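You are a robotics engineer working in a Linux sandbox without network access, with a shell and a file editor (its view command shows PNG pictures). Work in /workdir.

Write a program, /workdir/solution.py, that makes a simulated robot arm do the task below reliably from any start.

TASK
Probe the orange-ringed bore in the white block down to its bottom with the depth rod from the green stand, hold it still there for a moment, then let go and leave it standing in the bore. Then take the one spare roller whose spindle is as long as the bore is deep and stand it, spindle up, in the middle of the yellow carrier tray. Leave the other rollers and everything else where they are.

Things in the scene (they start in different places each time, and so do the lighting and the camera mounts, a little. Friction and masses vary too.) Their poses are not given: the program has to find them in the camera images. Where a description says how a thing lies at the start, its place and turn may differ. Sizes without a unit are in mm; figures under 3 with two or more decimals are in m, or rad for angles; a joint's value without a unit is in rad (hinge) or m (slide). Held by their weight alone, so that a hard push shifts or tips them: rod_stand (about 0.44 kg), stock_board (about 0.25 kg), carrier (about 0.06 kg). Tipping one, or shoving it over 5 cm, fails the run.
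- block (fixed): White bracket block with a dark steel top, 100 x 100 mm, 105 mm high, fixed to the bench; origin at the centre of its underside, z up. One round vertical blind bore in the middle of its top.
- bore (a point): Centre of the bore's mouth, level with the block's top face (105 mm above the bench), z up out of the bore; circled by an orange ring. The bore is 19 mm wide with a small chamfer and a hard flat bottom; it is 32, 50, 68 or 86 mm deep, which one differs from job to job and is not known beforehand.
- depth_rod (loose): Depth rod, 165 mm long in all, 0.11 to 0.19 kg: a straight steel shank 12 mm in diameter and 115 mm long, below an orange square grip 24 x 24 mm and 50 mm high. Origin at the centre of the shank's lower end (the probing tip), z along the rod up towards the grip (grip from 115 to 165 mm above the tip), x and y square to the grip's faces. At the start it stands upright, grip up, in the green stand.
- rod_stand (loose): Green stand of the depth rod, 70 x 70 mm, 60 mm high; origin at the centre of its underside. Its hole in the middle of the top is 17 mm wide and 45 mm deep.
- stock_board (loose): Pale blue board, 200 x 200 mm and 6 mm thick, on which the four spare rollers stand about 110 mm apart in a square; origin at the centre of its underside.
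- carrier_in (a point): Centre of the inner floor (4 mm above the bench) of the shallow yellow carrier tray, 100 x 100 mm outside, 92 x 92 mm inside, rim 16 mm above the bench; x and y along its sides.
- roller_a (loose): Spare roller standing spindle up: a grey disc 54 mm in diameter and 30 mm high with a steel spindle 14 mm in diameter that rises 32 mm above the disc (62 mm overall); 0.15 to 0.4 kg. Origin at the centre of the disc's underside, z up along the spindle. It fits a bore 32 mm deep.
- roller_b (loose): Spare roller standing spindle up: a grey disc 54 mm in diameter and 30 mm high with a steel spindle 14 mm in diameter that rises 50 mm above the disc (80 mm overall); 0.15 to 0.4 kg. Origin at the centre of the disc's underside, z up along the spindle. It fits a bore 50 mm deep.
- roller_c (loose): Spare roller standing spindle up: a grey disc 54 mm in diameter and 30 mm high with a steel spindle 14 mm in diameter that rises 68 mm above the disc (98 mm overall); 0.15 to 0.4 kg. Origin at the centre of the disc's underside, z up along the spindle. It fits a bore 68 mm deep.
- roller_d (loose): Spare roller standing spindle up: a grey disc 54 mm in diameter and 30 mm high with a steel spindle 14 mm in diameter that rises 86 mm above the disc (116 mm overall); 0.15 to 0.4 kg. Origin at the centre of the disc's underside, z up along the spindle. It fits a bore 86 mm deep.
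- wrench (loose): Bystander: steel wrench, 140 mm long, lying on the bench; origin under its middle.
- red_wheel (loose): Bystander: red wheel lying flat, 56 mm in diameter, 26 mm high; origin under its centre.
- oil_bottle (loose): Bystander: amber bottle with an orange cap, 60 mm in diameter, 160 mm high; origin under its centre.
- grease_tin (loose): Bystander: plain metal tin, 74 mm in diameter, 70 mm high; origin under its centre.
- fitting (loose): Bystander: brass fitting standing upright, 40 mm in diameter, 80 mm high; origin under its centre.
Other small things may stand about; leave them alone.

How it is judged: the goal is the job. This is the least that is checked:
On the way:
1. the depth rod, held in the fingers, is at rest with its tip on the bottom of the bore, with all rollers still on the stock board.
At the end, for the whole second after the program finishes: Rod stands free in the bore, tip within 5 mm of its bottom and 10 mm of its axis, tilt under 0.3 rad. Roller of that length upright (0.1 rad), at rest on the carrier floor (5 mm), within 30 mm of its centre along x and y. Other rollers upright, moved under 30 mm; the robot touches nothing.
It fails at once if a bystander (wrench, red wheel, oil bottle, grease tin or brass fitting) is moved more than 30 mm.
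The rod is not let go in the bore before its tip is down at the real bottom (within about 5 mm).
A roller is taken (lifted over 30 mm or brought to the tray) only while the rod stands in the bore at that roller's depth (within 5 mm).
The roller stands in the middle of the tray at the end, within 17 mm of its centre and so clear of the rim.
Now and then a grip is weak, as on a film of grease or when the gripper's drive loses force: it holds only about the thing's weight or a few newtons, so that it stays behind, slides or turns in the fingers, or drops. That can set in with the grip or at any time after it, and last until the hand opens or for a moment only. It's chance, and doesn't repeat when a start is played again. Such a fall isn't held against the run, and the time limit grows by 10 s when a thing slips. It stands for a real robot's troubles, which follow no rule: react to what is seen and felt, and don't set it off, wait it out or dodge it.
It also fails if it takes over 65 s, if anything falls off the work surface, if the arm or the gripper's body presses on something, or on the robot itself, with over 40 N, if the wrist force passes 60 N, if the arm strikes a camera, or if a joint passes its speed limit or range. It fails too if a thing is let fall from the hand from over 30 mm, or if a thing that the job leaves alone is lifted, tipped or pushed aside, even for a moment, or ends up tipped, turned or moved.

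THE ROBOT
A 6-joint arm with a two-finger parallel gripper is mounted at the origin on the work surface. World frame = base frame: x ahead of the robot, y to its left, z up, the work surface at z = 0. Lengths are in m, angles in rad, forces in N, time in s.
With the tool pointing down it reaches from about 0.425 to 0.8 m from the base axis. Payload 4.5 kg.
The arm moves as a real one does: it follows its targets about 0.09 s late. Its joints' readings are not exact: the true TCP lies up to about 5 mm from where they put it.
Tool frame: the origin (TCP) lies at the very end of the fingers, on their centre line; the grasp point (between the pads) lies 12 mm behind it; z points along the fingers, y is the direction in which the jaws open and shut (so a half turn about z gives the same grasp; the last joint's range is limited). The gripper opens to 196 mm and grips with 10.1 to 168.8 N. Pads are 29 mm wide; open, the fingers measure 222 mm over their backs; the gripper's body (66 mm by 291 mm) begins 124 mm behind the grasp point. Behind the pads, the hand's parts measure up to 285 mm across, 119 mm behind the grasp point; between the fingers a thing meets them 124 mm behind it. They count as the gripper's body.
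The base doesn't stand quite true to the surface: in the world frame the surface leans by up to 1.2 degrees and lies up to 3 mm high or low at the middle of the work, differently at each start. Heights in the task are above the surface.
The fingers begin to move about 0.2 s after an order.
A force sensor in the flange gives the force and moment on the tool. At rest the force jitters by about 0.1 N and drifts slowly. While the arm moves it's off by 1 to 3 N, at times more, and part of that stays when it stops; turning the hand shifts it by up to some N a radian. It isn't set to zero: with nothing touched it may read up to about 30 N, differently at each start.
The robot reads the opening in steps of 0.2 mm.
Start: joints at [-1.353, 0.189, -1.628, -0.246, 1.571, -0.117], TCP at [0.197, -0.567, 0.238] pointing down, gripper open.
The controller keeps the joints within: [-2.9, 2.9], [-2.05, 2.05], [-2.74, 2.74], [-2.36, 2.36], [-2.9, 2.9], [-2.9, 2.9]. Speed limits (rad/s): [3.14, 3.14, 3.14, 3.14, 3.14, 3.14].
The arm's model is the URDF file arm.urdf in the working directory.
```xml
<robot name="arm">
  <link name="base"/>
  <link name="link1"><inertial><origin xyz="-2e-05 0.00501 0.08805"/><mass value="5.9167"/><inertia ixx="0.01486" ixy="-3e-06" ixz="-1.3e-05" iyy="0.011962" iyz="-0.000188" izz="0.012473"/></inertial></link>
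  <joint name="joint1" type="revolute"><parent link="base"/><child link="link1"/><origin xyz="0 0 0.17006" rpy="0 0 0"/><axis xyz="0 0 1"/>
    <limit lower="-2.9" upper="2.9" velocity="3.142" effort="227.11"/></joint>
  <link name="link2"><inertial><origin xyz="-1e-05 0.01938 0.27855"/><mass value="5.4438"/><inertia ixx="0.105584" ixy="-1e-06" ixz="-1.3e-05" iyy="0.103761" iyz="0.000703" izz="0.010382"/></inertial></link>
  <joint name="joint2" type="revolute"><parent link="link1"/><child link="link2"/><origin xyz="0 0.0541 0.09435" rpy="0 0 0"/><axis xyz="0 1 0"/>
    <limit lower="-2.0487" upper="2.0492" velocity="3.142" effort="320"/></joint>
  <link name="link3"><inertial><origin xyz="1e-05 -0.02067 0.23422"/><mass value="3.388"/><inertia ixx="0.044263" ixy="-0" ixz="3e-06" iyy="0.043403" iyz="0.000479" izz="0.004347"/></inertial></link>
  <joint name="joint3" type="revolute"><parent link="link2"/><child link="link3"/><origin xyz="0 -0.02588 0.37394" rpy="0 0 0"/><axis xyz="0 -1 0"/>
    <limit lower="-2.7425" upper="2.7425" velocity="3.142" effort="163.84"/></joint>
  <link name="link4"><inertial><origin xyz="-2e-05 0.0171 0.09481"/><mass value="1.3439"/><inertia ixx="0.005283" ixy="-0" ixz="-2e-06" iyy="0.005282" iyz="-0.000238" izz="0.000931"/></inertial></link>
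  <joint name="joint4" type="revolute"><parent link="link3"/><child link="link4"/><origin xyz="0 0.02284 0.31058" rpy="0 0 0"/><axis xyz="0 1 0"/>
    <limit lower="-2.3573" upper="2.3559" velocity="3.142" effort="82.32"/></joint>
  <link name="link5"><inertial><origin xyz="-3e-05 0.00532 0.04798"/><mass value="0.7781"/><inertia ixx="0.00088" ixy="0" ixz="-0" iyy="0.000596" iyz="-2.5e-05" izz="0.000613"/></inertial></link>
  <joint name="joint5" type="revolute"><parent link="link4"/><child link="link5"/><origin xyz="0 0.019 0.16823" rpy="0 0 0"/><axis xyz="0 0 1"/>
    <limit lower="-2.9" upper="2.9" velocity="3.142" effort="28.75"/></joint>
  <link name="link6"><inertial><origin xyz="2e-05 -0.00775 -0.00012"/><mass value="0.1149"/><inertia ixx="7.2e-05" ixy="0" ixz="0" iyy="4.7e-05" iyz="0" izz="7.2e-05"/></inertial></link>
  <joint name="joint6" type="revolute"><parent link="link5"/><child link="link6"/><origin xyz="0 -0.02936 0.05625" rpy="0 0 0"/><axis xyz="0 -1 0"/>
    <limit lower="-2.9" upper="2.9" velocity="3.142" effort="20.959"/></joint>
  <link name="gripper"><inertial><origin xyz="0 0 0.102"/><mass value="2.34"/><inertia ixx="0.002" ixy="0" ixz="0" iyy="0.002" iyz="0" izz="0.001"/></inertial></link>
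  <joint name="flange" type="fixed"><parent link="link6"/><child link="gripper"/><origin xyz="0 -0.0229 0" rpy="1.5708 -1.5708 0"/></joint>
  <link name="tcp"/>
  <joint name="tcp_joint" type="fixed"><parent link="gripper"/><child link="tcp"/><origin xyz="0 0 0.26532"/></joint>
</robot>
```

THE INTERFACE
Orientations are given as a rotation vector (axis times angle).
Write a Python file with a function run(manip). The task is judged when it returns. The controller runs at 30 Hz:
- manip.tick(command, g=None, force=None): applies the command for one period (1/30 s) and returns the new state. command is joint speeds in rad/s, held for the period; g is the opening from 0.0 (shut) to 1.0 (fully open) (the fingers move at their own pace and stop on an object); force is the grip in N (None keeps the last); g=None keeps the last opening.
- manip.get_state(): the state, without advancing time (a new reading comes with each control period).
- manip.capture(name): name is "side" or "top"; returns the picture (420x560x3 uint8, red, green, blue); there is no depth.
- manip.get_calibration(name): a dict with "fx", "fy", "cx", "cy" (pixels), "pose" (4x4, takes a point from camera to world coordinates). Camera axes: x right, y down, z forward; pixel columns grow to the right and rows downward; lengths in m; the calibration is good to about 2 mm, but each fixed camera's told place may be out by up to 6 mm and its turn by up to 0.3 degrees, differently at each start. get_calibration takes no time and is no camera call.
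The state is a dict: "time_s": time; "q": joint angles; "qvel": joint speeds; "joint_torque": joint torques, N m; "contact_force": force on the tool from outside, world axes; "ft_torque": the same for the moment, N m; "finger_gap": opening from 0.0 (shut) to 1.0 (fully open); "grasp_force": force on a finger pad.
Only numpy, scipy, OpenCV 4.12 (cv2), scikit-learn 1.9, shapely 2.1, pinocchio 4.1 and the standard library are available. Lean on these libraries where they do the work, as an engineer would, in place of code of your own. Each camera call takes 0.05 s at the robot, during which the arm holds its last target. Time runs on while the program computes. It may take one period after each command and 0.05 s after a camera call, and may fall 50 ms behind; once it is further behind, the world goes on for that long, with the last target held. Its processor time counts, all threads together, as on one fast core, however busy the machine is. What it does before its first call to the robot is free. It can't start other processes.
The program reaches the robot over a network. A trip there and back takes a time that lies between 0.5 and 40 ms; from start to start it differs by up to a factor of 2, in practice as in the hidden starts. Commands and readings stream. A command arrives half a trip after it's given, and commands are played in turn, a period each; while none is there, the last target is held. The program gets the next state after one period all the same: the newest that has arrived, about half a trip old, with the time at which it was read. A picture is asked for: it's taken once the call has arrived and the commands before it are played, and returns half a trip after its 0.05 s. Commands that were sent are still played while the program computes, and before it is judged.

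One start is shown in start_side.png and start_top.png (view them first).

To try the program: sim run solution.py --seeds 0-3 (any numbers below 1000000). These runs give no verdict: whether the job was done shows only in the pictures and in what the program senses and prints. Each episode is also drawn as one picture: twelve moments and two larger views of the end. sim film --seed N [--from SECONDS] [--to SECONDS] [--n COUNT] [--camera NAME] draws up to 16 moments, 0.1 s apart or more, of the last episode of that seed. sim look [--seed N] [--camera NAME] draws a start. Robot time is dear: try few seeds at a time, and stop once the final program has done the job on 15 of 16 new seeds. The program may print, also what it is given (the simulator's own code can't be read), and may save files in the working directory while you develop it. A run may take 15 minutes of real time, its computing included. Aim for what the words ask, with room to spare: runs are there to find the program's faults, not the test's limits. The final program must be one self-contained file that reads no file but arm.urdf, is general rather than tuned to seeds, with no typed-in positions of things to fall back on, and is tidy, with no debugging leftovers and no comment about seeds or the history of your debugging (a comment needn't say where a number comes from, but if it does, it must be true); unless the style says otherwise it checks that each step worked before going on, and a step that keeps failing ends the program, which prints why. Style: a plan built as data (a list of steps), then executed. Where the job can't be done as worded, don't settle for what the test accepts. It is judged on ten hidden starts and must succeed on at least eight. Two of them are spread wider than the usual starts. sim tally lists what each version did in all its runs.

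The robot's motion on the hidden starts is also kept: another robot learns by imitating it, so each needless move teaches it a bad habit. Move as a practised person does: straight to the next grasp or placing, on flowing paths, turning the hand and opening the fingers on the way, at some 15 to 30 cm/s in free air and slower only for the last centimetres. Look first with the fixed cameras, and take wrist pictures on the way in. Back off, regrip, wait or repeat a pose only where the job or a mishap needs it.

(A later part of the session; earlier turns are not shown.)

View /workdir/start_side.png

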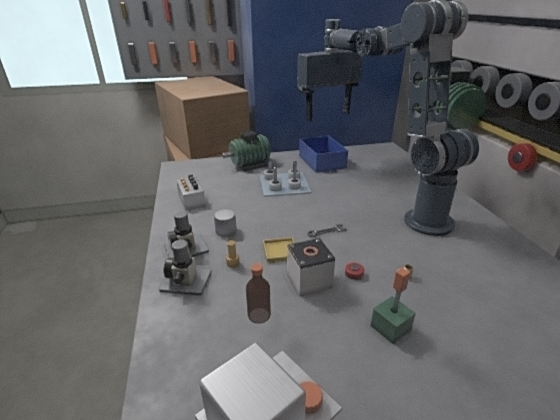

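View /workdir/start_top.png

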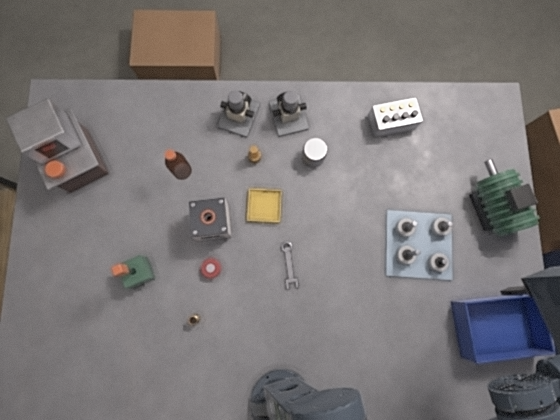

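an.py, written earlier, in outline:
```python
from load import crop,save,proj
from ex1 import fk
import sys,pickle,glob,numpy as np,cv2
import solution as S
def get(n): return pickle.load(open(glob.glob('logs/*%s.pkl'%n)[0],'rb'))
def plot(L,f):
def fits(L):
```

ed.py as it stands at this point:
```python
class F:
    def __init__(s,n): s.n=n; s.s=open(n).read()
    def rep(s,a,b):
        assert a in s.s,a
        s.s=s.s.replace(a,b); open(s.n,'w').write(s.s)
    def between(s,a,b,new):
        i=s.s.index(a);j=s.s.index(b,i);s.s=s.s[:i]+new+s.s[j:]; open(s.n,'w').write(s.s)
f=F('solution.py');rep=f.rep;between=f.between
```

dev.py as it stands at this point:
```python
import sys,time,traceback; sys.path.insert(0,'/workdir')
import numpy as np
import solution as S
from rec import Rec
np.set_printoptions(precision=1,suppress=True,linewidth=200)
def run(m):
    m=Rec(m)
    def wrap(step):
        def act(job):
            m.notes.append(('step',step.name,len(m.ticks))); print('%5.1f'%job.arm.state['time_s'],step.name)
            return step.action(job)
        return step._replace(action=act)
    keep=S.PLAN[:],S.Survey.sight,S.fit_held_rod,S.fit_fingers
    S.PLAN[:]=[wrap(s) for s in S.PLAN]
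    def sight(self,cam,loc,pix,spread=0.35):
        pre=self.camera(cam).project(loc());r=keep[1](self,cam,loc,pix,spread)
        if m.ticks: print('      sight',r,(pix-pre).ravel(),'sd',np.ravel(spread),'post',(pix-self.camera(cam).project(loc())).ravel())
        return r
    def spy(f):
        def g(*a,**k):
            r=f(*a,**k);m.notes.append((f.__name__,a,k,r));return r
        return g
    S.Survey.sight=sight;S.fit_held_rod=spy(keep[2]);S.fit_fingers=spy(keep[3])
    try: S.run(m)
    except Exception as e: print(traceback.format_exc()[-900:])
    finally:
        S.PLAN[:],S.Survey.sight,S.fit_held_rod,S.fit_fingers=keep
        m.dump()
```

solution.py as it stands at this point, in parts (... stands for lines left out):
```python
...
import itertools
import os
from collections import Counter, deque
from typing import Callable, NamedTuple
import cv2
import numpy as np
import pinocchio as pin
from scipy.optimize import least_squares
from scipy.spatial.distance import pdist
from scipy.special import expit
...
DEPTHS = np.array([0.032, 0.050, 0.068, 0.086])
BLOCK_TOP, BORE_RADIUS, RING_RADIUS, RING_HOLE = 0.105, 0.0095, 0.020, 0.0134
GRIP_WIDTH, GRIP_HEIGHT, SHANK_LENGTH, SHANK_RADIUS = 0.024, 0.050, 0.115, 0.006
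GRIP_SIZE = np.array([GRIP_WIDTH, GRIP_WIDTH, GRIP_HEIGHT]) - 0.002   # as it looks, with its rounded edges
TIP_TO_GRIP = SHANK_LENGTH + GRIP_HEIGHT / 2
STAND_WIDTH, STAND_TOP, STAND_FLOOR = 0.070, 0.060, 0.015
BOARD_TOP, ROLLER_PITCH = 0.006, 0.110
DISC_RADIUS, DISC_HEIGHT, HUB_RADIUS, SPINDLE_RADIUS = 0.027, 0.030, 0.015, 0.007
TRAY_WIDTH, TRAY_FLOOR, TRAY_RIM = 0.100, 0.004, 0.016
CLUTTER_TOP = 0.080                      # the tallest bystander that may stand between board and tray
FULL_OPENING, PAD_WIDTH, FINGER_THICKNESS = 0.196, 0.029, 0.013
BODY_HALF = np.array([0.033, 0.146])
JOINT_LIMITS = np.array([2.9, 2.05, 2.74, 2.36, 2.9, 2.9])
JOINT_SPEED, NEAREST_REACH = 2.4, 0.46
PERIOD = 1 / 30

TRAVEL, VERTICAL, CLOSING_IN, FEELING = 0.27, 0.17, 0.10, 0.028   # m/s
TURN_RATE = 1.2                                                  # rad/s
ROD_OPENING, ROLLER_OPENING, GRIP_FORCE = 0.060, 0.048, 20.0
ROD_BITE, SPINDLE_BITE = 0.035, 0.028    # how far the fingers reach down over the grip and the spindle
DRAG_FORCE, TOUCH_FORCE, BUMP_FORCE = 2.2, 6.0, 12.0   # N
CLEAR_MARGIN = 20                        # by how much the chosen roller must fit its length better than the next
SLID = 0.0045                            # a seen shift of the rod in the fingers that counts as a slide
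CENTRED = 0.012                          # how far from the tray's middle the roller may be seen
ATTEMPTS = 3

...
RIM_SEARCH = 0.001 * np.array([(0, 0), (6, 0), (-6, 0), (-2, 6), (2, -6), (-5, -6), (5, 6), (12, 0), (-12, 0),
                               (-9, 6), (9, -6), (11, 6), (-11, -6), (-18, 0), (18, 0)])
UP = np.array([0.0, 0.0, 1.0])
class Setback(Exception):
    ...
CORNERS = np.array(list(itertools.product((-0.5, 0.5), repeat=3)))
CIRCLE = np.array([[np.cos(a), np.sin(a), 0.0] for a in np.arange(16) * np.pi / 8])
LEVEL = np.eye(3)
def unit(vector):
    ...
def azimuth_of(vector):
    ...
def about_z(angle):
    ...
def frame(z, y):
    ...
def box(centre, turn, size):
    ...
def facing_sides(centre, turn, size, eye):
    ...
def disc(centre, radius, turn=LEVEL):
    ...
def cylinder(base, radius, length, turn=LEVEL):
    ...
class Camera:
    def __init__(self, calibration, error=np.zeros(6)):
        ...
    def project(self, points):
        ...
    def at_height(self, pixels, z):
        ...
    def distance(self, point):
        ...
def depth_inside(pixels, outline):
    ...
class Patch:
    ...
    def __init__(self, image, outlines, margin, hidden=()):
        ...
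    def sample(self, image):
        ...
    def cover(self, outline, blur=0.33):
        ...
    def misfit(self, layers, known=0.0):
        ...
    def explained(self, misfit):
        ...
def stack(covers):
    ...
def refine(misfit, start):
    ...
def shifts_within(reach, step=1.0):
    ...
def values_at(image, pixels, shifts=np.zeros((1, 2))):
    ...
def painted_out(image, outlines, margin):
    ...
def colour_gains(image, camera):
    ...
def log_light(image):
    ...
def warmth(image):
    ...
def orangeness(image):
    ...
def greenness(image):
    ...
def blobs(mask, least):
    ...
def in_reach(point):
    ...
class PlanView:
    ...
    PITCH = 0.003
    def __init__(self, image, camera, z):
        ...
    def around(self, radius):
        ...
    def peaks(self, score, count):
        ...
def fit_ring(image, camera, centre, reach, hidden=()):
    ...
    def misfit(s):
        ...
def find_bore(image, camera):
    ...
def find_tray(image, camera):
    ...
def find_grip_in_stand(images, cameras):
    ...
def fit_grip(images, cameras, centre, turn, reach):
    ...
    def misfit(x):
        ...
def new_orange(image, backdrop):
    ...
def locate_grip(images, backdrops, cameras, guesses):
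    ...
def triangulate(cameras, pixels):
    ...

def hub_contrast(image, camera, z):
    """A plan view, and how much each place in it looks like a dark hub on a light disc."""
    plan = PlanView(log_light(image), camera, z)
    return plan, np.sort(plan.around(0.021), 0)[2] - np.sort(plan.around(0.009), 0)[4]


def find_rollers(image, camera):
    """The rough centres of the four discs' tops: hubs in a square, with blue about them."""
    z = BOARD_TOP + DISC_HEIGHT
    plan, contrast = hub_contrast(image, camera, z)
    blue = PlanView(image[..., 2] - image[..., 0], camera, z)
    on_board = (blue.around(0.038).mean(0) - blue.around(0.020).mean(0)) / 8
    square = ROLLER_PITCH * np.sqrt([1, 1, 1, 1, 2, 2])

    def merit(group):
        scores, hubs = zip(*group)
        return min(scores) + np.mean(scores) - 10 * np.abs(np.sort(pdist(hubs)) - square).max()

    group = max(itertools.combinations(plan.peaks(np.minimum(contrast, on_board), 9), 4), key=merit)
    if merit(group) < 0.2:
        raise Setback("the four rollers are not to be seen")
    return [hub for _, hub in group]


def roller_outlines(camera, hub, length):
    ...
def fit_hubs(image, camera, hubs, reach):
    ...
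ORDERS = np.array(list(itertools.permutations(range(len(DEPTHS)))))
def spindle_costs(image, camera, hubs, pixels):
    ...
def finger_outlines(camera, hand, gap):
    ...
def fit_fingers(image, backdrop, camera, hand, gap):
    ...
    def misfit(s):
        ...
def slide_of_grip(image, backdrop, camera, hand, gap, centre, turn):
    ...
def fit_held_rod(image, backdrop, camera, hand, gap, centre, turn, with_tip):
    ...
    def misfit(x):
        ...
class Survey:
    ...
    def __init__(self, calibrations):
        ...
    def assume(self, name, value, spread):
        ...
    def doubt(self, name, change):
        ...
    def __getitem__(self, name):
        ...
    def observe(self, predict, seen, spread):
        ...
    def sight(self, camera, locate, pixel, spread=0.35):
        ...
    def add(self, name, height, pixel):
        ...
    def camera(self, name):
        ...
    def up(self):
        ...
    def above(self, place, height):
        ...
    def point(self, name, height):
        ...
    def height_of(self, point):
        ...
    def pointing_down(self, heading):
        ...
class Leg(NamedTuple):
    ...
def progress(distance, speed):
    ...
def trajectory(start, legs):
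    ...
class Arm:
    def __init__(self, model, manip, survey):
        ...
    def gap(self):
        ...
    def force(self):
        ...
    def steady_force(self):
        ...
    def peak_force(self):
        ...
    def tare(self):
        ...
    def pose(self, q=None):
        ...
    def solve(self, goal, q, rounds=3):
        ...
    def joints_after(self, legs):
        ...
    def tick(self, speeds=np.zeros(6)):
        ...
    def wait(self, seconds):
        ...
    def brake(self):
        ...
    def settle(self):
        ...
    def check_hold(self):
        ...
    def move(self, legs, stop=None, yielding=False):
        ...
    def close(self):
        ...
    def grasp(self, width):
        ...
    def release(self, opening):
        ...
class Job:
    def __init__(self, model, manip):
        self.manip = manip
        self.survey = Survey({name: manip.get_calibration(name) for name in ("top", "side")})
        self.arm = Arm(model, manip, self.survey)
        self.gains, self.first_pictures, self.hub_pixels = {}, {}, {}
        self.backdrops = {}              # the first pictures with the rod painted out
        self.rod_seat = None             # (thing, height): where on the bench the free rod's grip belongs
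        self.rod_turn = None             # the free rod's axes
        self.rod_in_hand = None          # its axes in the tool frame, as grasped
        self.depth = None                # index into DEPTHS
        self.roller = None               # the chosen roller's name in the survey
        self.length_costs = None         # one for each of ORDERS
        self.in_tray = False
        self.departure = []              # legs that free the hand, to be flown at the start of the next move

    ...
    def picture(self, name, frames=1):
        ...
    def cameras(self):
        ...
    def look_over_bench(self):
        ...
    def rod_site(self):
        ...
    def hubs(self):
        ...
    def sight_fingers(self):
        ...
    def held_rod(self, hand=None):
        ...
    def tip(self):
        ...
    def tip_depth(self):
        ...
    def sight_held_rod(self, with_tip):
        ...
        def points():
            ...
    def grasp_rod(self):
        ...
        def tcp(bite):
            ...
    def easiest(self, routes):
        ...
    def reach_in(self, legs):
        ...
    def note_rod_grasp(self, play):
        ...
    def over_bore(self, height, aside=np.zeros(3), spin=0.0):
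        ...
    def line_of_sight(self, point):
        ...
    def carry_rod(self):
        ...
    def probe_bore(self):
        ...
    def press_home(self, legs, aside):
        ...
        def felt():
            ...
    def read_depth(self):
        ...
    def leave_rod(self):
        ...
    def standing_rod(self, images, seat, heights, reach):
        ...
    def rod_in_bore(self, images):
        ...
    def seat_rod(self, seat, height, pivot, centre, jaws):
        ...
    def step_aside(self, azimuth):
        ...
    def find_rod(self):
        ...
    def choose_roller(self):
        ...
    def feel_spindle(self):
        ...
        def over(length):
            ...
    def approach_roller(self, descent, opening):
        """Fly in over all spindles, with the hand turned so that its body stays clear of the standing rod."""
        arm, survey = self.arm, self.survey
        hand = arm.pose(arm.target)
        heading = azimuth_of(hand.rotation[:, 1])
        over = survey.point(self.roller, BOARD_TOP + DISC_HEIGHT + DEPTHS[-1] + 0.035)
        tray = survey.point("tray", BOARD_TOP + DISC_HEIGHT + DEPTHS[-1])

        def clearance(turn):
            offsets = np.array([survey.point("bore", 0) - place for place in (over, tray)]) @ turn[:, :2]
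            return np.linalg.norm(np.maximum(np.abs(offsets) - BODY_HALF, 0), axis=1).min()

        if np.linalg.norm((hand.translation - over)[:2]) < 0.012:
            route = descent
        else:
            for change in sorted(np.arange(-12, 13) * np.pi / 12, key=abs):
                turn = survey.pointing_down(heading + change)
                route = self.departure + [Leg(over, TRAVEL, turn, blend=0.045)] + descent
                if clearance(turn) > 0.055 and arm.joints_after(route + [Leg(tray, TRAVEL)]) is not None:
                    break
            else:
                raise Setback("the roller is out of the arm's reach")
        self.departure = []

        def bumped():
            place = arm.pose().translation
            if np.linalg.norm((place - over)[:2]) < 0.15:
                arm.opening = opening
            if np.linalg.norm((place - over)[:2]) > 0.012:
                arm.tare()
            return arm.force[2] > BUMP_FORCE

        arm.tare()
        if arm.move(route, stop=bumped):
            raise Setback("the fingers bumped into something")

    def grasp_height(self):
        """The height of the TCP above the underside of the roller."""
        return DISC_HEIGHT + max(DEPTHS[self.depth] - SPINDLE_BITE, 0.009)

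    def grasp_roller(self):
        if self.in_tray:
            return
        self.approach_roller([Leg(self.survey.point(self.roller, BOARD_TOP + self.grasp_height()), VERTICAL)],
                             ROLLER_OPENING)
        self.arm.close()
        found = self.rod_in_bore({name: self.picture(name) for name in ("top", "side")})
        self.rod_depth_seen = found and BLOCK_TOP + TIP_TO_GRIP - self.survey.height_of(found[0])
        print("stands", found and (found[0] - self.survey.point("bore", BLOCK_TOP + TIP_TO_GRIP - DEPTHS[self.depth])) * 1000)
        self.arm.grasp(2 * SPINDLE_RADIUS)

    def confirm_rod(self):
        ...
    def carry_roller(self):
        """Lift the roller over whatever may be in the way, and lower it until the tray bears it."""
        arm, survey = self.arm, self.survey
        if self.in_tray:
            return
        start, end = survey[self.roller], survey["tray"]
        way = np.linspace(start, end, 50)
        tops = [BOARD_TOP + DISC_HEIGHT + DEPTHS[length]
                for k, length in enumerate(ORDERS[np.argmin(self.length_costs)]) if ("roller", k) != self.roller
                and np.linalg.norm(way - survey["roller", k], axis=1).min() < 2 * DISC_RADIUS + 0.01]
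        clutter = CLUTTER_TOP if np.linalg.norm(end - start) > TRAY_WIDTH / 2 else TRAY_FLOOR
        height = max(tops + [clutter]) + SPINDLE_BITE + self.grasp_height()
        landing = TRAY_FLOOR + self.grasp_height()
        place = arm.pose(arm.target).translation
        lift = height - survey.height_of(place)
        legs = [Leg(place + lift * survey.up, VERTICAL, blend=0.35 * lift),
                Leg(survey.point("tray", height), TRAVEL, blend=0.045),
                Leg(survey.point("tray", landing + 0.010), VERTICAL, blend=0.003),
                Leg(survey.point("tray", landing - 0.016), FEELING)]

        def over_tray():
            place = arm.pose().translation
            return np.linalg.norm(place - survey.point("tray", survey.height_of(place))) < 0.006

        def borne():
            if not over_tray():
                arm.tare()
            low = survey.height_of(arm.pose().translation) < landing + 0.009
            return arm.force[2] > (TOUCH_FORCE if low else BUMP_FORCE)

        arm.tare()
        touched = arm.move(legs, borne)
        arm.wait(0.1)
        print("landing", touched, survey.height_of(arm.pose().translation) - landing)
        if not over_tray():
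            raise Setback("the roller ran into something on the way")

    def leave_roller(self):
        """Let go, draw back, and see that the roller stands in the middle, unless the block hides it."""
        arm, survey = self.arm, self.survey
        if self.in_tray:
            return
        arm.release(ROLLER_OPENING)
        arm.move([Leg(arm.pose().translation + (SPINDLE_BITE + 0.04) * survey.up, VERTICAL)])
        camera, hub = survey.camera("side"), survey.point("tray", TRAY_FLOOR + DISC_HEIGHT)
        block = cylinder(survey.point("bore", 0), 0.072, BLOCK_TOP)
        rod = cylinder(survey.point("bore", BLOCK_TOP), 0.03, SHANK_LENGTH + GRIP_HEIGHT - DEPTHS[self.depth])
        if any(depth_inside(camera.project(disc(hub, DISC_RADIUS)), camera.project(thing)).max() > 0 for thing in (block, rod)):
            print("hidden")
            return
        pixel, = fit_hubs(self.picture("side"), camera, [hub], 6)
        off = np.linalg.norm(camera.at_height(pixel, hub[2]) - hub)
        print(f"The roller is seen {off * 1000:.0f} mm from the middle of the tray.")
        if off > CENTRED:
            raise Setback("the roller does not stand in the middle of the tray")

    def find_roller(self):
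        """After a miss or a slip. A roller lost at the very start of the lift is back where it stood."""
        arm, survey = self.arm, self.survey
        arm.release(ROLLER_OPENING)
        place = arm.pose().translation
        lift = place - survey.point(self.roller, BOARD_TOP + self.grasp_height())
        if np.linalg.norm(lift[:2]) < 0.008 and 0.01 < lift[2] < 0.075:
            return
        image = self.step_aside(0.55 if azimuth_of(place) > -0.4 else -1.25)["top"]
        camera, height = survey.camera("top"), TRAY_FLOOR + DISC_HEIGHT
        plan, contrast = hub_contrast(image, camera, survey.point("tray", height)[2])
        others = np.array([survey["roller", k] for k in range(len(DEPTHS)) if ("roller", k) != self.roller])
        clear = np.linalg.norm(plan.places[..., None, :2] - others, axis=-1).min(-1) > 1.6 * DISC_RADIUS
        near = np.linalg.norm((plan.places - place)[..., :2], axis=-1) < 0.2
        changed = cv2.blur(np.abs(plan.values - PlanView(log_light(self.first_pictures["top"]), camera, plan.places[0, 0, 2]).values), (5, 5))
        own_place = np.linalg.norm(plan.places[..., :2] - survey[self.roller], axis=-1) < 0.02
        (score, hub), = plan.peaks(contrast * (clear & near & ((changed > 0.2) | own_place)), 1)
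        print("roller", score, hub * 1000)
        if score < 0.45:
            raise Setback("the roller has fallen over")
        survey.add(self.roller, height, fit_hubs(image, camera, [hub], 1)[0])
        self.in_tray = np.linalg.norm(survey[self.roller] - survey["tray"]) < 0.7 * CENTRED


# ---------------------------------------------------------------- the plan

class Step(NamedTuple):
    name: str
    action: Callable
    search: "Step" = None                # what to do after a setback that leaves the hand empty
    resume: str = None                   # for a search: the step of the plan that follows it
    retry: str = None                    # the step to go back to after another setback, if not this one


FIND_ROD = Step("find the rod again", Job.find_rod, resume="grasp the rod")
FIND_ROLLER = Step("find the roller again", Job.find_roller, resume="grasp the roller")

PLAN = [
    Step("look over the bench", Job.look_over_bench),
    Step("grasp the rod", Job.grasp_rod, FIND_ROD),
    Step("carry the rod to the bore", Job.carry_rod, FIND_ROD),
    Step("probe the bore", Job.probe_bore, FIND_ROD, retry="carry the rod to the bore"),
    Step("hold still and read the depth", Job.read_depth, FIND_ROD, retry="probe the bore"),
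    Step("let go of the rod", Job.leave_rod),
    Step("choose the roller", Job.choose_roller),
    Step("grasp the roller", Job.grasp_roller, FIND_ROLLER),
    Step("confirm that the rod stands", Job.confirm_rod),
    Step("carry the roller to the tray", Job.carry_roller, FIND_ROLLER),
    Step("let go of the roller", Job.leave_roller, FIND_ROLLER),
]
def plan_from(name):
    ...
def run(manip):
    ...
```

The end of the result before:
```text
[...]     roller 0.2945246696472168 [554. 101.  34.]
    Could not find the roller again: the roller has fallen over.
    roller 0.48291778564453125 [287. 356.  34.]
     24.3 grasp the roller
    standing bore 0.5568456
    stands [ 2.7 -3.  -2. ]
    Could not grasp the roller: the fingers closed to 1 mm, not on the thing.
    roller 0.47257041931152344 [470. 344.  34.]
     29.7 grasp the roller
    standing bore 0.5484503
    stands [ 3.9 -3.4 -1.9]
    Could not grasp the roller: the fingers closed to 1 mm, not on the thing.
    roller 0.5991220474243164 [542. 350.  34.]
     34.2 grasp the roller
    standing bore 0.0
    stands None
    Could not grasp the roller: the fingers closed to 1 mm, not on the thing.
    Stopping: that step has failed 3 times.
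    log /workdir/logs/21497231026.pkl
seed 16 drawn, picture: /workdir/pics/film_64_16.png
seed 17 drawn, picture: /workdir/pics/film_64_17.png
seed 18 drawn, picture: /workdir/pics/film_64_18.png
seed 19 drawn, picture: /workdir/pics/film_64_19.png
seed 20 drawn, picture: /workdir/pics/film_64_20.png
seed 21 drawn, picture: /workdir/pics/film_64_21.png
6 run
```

```bash
cd /workdir; python - <<'E'
from an import *
o=[]
for n in (21470921843,21467173288,21453440410,21479817304,21497231026):
    L=get(n);k=[x[2] for x in L['notes'] if x[0]=='step' and x[1]=='carry the roller to the tray'][0]
    P=[p for p in L['pics'] if p[1]>k]
    t=[p for p in P if p[0]=='top'][0];s=[p for p in P if p[0]=='side'][0]
    o.append(np.vstack([crop(p[3],proj(L['cal'][p[0]],np.array([.5,-.18,.03])),r,z)[:,:] for p,r,z in ((t,100,2),(s,50,4))]))
save('/tmp/a.png',np.hstack(o))
E
```

View /tmp/a.png

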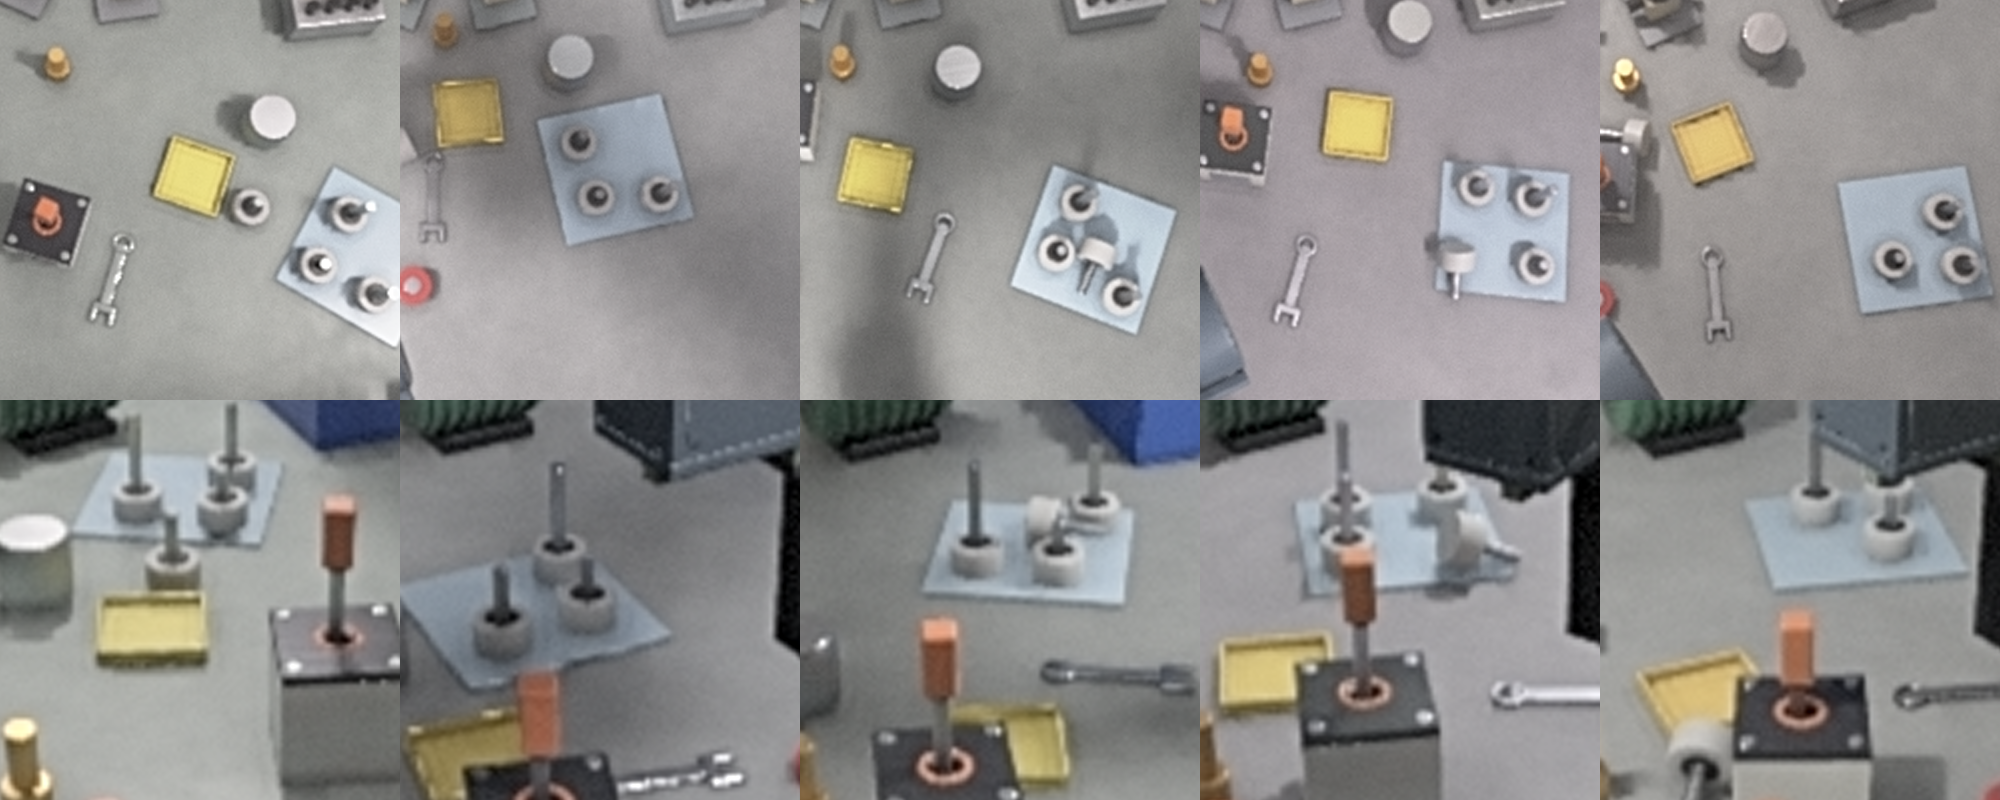

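```bash
cd /workdir; python - <<'E'
from ed import *
rep("ROD_BITE, SPINDLE_BITE = 0.035, 0.028    # how far the fingers reach down over the grip and the spindle",
"""ROD_BITE = 0.035                         # how far the fingers reach down over the rod's grip
ROLLER_HOLD = DISC_HEIGHT + 0.010        # the height of the fingertips above the underside of a held roller
HEADROOM = 0.025                         # under a carried roller""")
between("    def grasp_height","    def grasp_roller","")
f.s=f.s.replace("self.grasp_height()","ROLLER_HOLD")
rep("+ SPINDLE_BITE + ROLLER_HOLD","+ HEADROOM + ROLLER_HOLD")
rep("(SPINDLE_BITE + 0.04) * survey.up","(DEPTHS[self.depth] + 0.02) * survey.up")
between("    def find_roller","\n\n# ----",'''    def find_roller(self):
        """After a miss or a slip. A roller that stayed behind at the lift is still where it stood."""
        arm, survey = self.arm, self.survey
        arm.release(ROLLER_OPENING)
        lift = arm.pose().translation - survey.point(self.roller, BOARD_TOP + ROLLER_HOLD)
        if np.linalg.norm(lift[:2]) < 0.03 and 0.01 < lift[2] < DEPTHS[self.depth] + 0.05 and not self.regrasped:
            self.regrasped = True
            return
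        image = self.step_aside(0.75)["top"]
        camera, height = survey.camera("top"), TRAY_FLOOR + DISC_HEIGHT
        z = survey.point("tray", height)[2]
        plan, contrast = hub_contrast(image, camera, z)
        places = plan.places[..., :2]

        def distance(points):
            return np.linalg.norm(places[..., None, :] - points, axis=-1).min(-1)

        others = [survey["roller", k] for k in range(len(DEPTHS)) if ("roller", k) != self.roller]
        way = np.linspace(survey[self.roller], survey["tray"], 8)
        allowed = (distance(way) < 0.12) & (distance(others) > 1.6 * DISC_RADIUS) & (distance(survey["bore"]) > 0.08)
        (score, hub), = plan.peaks(contrast * allowed, 1)
        print("roller", score, hub * 1000)
        if score < 0.7 * self.faintest_hub():
            raise Setback("the roller has fallen over")
        survey.add(self.roller, height, fit_hubs(image, camera, [hub], 1)[0])
        self.in_tray = np.linalg.norm(survey[self.roller] - survey["tray"]) < 0.7 * CENTRED

    def faintest_hub(self):
        plan, contrast = hub_contrast(self.first_pictures["top"], self.survey.camera("top"), BOARD_TOP + DISC_HEIGHT)
        pixels = self.survey.camera("top").project(plan.places)
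        return min(contrast[np.linalg.norm(pixels - pixel, axis=-1) < 2].max() for pixel in self.hub_pixels["top"])
''')
rep("        self.in_tray = False\n","        self.regrasped = self.in_tray = False\n        self.rod_depth_seen = None\n")
rep('''        if np.linalg.norm((hand.translation - over)[:2]) < 0.012:
            route = descent
''','''        if np.linalg.norm((hand.translation - over)[:2]) < 0.03:
            route = [Leg(survey.point(self.roller, survey.height_of(hand.translation)), CLOSING_IN, blend=0.005)] + descent
''')
E
sim run dev.py --seeds 100-107 | tee /tmp/out1 | grep -v -e 'sight' -e printed -e '^ *[0-9.]* \(look\|confirm\|choose\|let go\|grasp\|carry\|probe\|hold\)' -e standing
```

```text
seed 100: ran (22.78 s, 0.3 s of it while the program computed)
  peaks (forces smoothed over 0.04 s; joint_speed as a share of its limit): {'wrist_N': 13.16, 'joint_speed': 0.48}
    tip 9687.07946149673 -0.5580721119808149
    slide 0.0008867997285729007 [0. 0. 0.]
    slide -0.0007938105012853907 [0. 0. 0.]
    The rod stops 70.5 mm deep: the bore is 68 mm.
    margin 133.93783306756836
    stands [ 1.1  2.7 -0.4]
    landing True 0.0012780626220526212
    The roller is seen 3 mm from the middle of the tray.
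    Done.
    log /workdir/logs/21593483258.pkl
seed 101: ran (23.45 s, 0.32 s of it while the program computed)
  peaks (forces smoothed over 0.04 s; joint_speed as a share of its limit): {'wrist_N': 10.47, 'joint_speed': 0.19}
    tip 18931.305475339177 -0.29456982018235833
    slide -0.0022365811736142177 [0. 0. 0.]
    slide -0.0004096505445517227 [0. 0. 0.]
    The rod stops 86.3 mm deep: the bore is 86 mm.
    margin 242.87980118962196
    stands [ 0.9  0.7 -0.7]
    landing True 0.0007636425491158311
    hidden
    Done.
    log /workdir/logs/21590297057.pkl
seed 102: ran (27.2 s, 0.58 s of it while the program computed)
  peaks (forces smoothed over 0.04 s; joint_speed as a share of its limit): {'wrist_N': 12.26, 'joint_speed': 0.27}
    tip -684.9855563276215 2.6363161036432574
    slide -0.0014265309537974664 [0. 0. 0.]
    slide -0.0002203515366622751 [0. 0. 0.]
    The rod stops 69.2 mm deep: the bore is 68 mm.
    margin 215.24283836226482
    stands [ 2.4 -0.8 -1.7]
    Could not carry the roller to the tray: it slipped out of the fingers.
    stands [ 2.5 -0.8 -1.7]
    landing True 0.0007358329283534346
    The roller is seen 3 mm from the middle of the tray.
    Done.
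    log /workdir/logs/21606572562.pkl
seed 103: ran (25.67 s, 0.53 s of it while the program computed)
  peaks (forces smoothed over 0.04 s; joint_speed as a share of its limit): {'wrist_N': 16.17, 'joint_speed': 0.27}
    tip 30053.446370291524 -0.8581959429623831
    slide -0.004447781089466683 [0. 0. 0.]
    slide 0.0018158683913788018 [0. 0. 0.]
    The rod stops 32.6 mm deep: the bore is 32 mm.
    margin 209.06437918420465
    stands [-0.2 -0.4 -1.4]
    Could not carry the roller to the tray: it slipped out of the fingers.
    stands [-0.3 -0.3 -1.3]
    landing True 0.00021118415365400933
    hidden
    Done.
    log /workdir/logs/21599373630.pkl
seed 104: ran (23.95 s, 0.46 s of it while the program computed)
  peaks (forces smoothed over 0.04 s; joint_speed as a share of its limit): {'wrist_N': 17.87, 'joint_speed': 0.23}
    tip 54661.16124705027 -0.3302245920152205
    slide -0.0012319556295196654 [0. 0. 0.]
    slide 2.1790068679629678e-05 [0. 0. 0.]
    The rod stops 87.3 mm deep: the bore is 86 mm.
    margin 344.9427396425267
    stands [ 3.2  0.6 -0.8]
    landing True -0.0006423087759360249
    The roller is seen 4 mm from the middle of the tray.
    Done.
    log /workdir/logs/21615016133.pkl
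seed 105: ran (22.08 s, 0.18 s of it while the program computed)
  peaks (forces smoothed over 0.04 s; joint_speed as a share of its limit): {'wrist_N': 16.73, 'joint_speed': 0.2}
    tip 22845.30340235267 -0.705806166897192
    slide -0.0035610896616548194 [0. 0. 0.]
    slide -0.00024649879389032793 [0. 0. 0.]
    The rod stops 52.1 mm deep: the bore is 50 mm.
    margin 172.1591121562783
    stands [ 3.3 -0.9 -1.4]
    landing True 0.001271770127356367
    hidden
    Done.
    log /workdir/logs/21618175768.pkl
seed 106: ran (20.66 s, 0.39 s of it while the program computed)
  peaks (forces smoothed over 0.04 s; joint_speed as a share of its limit): {'wrist_N': 13.75, 'joint_speed': 0.37}
    tip 27340.96962064295 0.7311889566713137
    slide 0.00166251228658139 [0. 0. 0.]
    slide 0.014406381881867582 [0. 0. 0.]
    The rod has slid by 14 mm in the fingers.
    The rod stops 72.8 mm deep: the bore is 68 mm.
    margin 81.46216029131779
    stands [  0.7  -2.1 -19. ]
    Could not confirm that the rod stands: the rod does not stand in the bore at the depth that was read.
    Could not confirm that the rod stands: the rod does not stand in the bore at the depth that was read.
    Could not confirm that the rod stands: the rod does not stand in the bore at the depth that was read.
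    Stopping: that step has failed 3 times.
    log /workdir/logs/21618895988.pkl
seed 107: ran (24.85 s, 0.39 s of it while the program computed)
  peaks (forces smoothed over 0.04 s; joint_speed as a share of its limit): {'wrist_N': 15.23, 'joint_speed': 0.21}
    tip 2100.016618862748 1.3309866663670062
    slide -0.0024367422738865913 [0. 0. 0.]
    slide 0.00025826154567790084 [0. 0. 0.]
    The rod stops 70.0 mm deep: the bore is 68 mm.
    margin 64.35741414207791
    stands [ 1.3  1.5 -1.6]
    landing True -0.0007255297100027883
    The roller is seen 6 mm from the middle of the tray.
    Done.
    log /workdir/logs/21631070393.pkl
seed 100 drawn, picture: /workdir/pics/film_72_100.png
seed 101 drawn, picture: /workdir/pics/film_72_101.png
seed 102 drawn, picture: /workdir/pics/film_72_102.png
seed 103 drawn, picture: /workdir/pics/film_72_103.png
seed 104 drawn, picture: /workdir/pics/film_72_104.png
seed 105 drawn, picture: /workdir/pics/film_72_105.png
seed 106 drawn, picture: /workdir/pics/film_72_106.png
seed 107 drawn, picture: /workdir/pics/film_72_107.png
8 run
```

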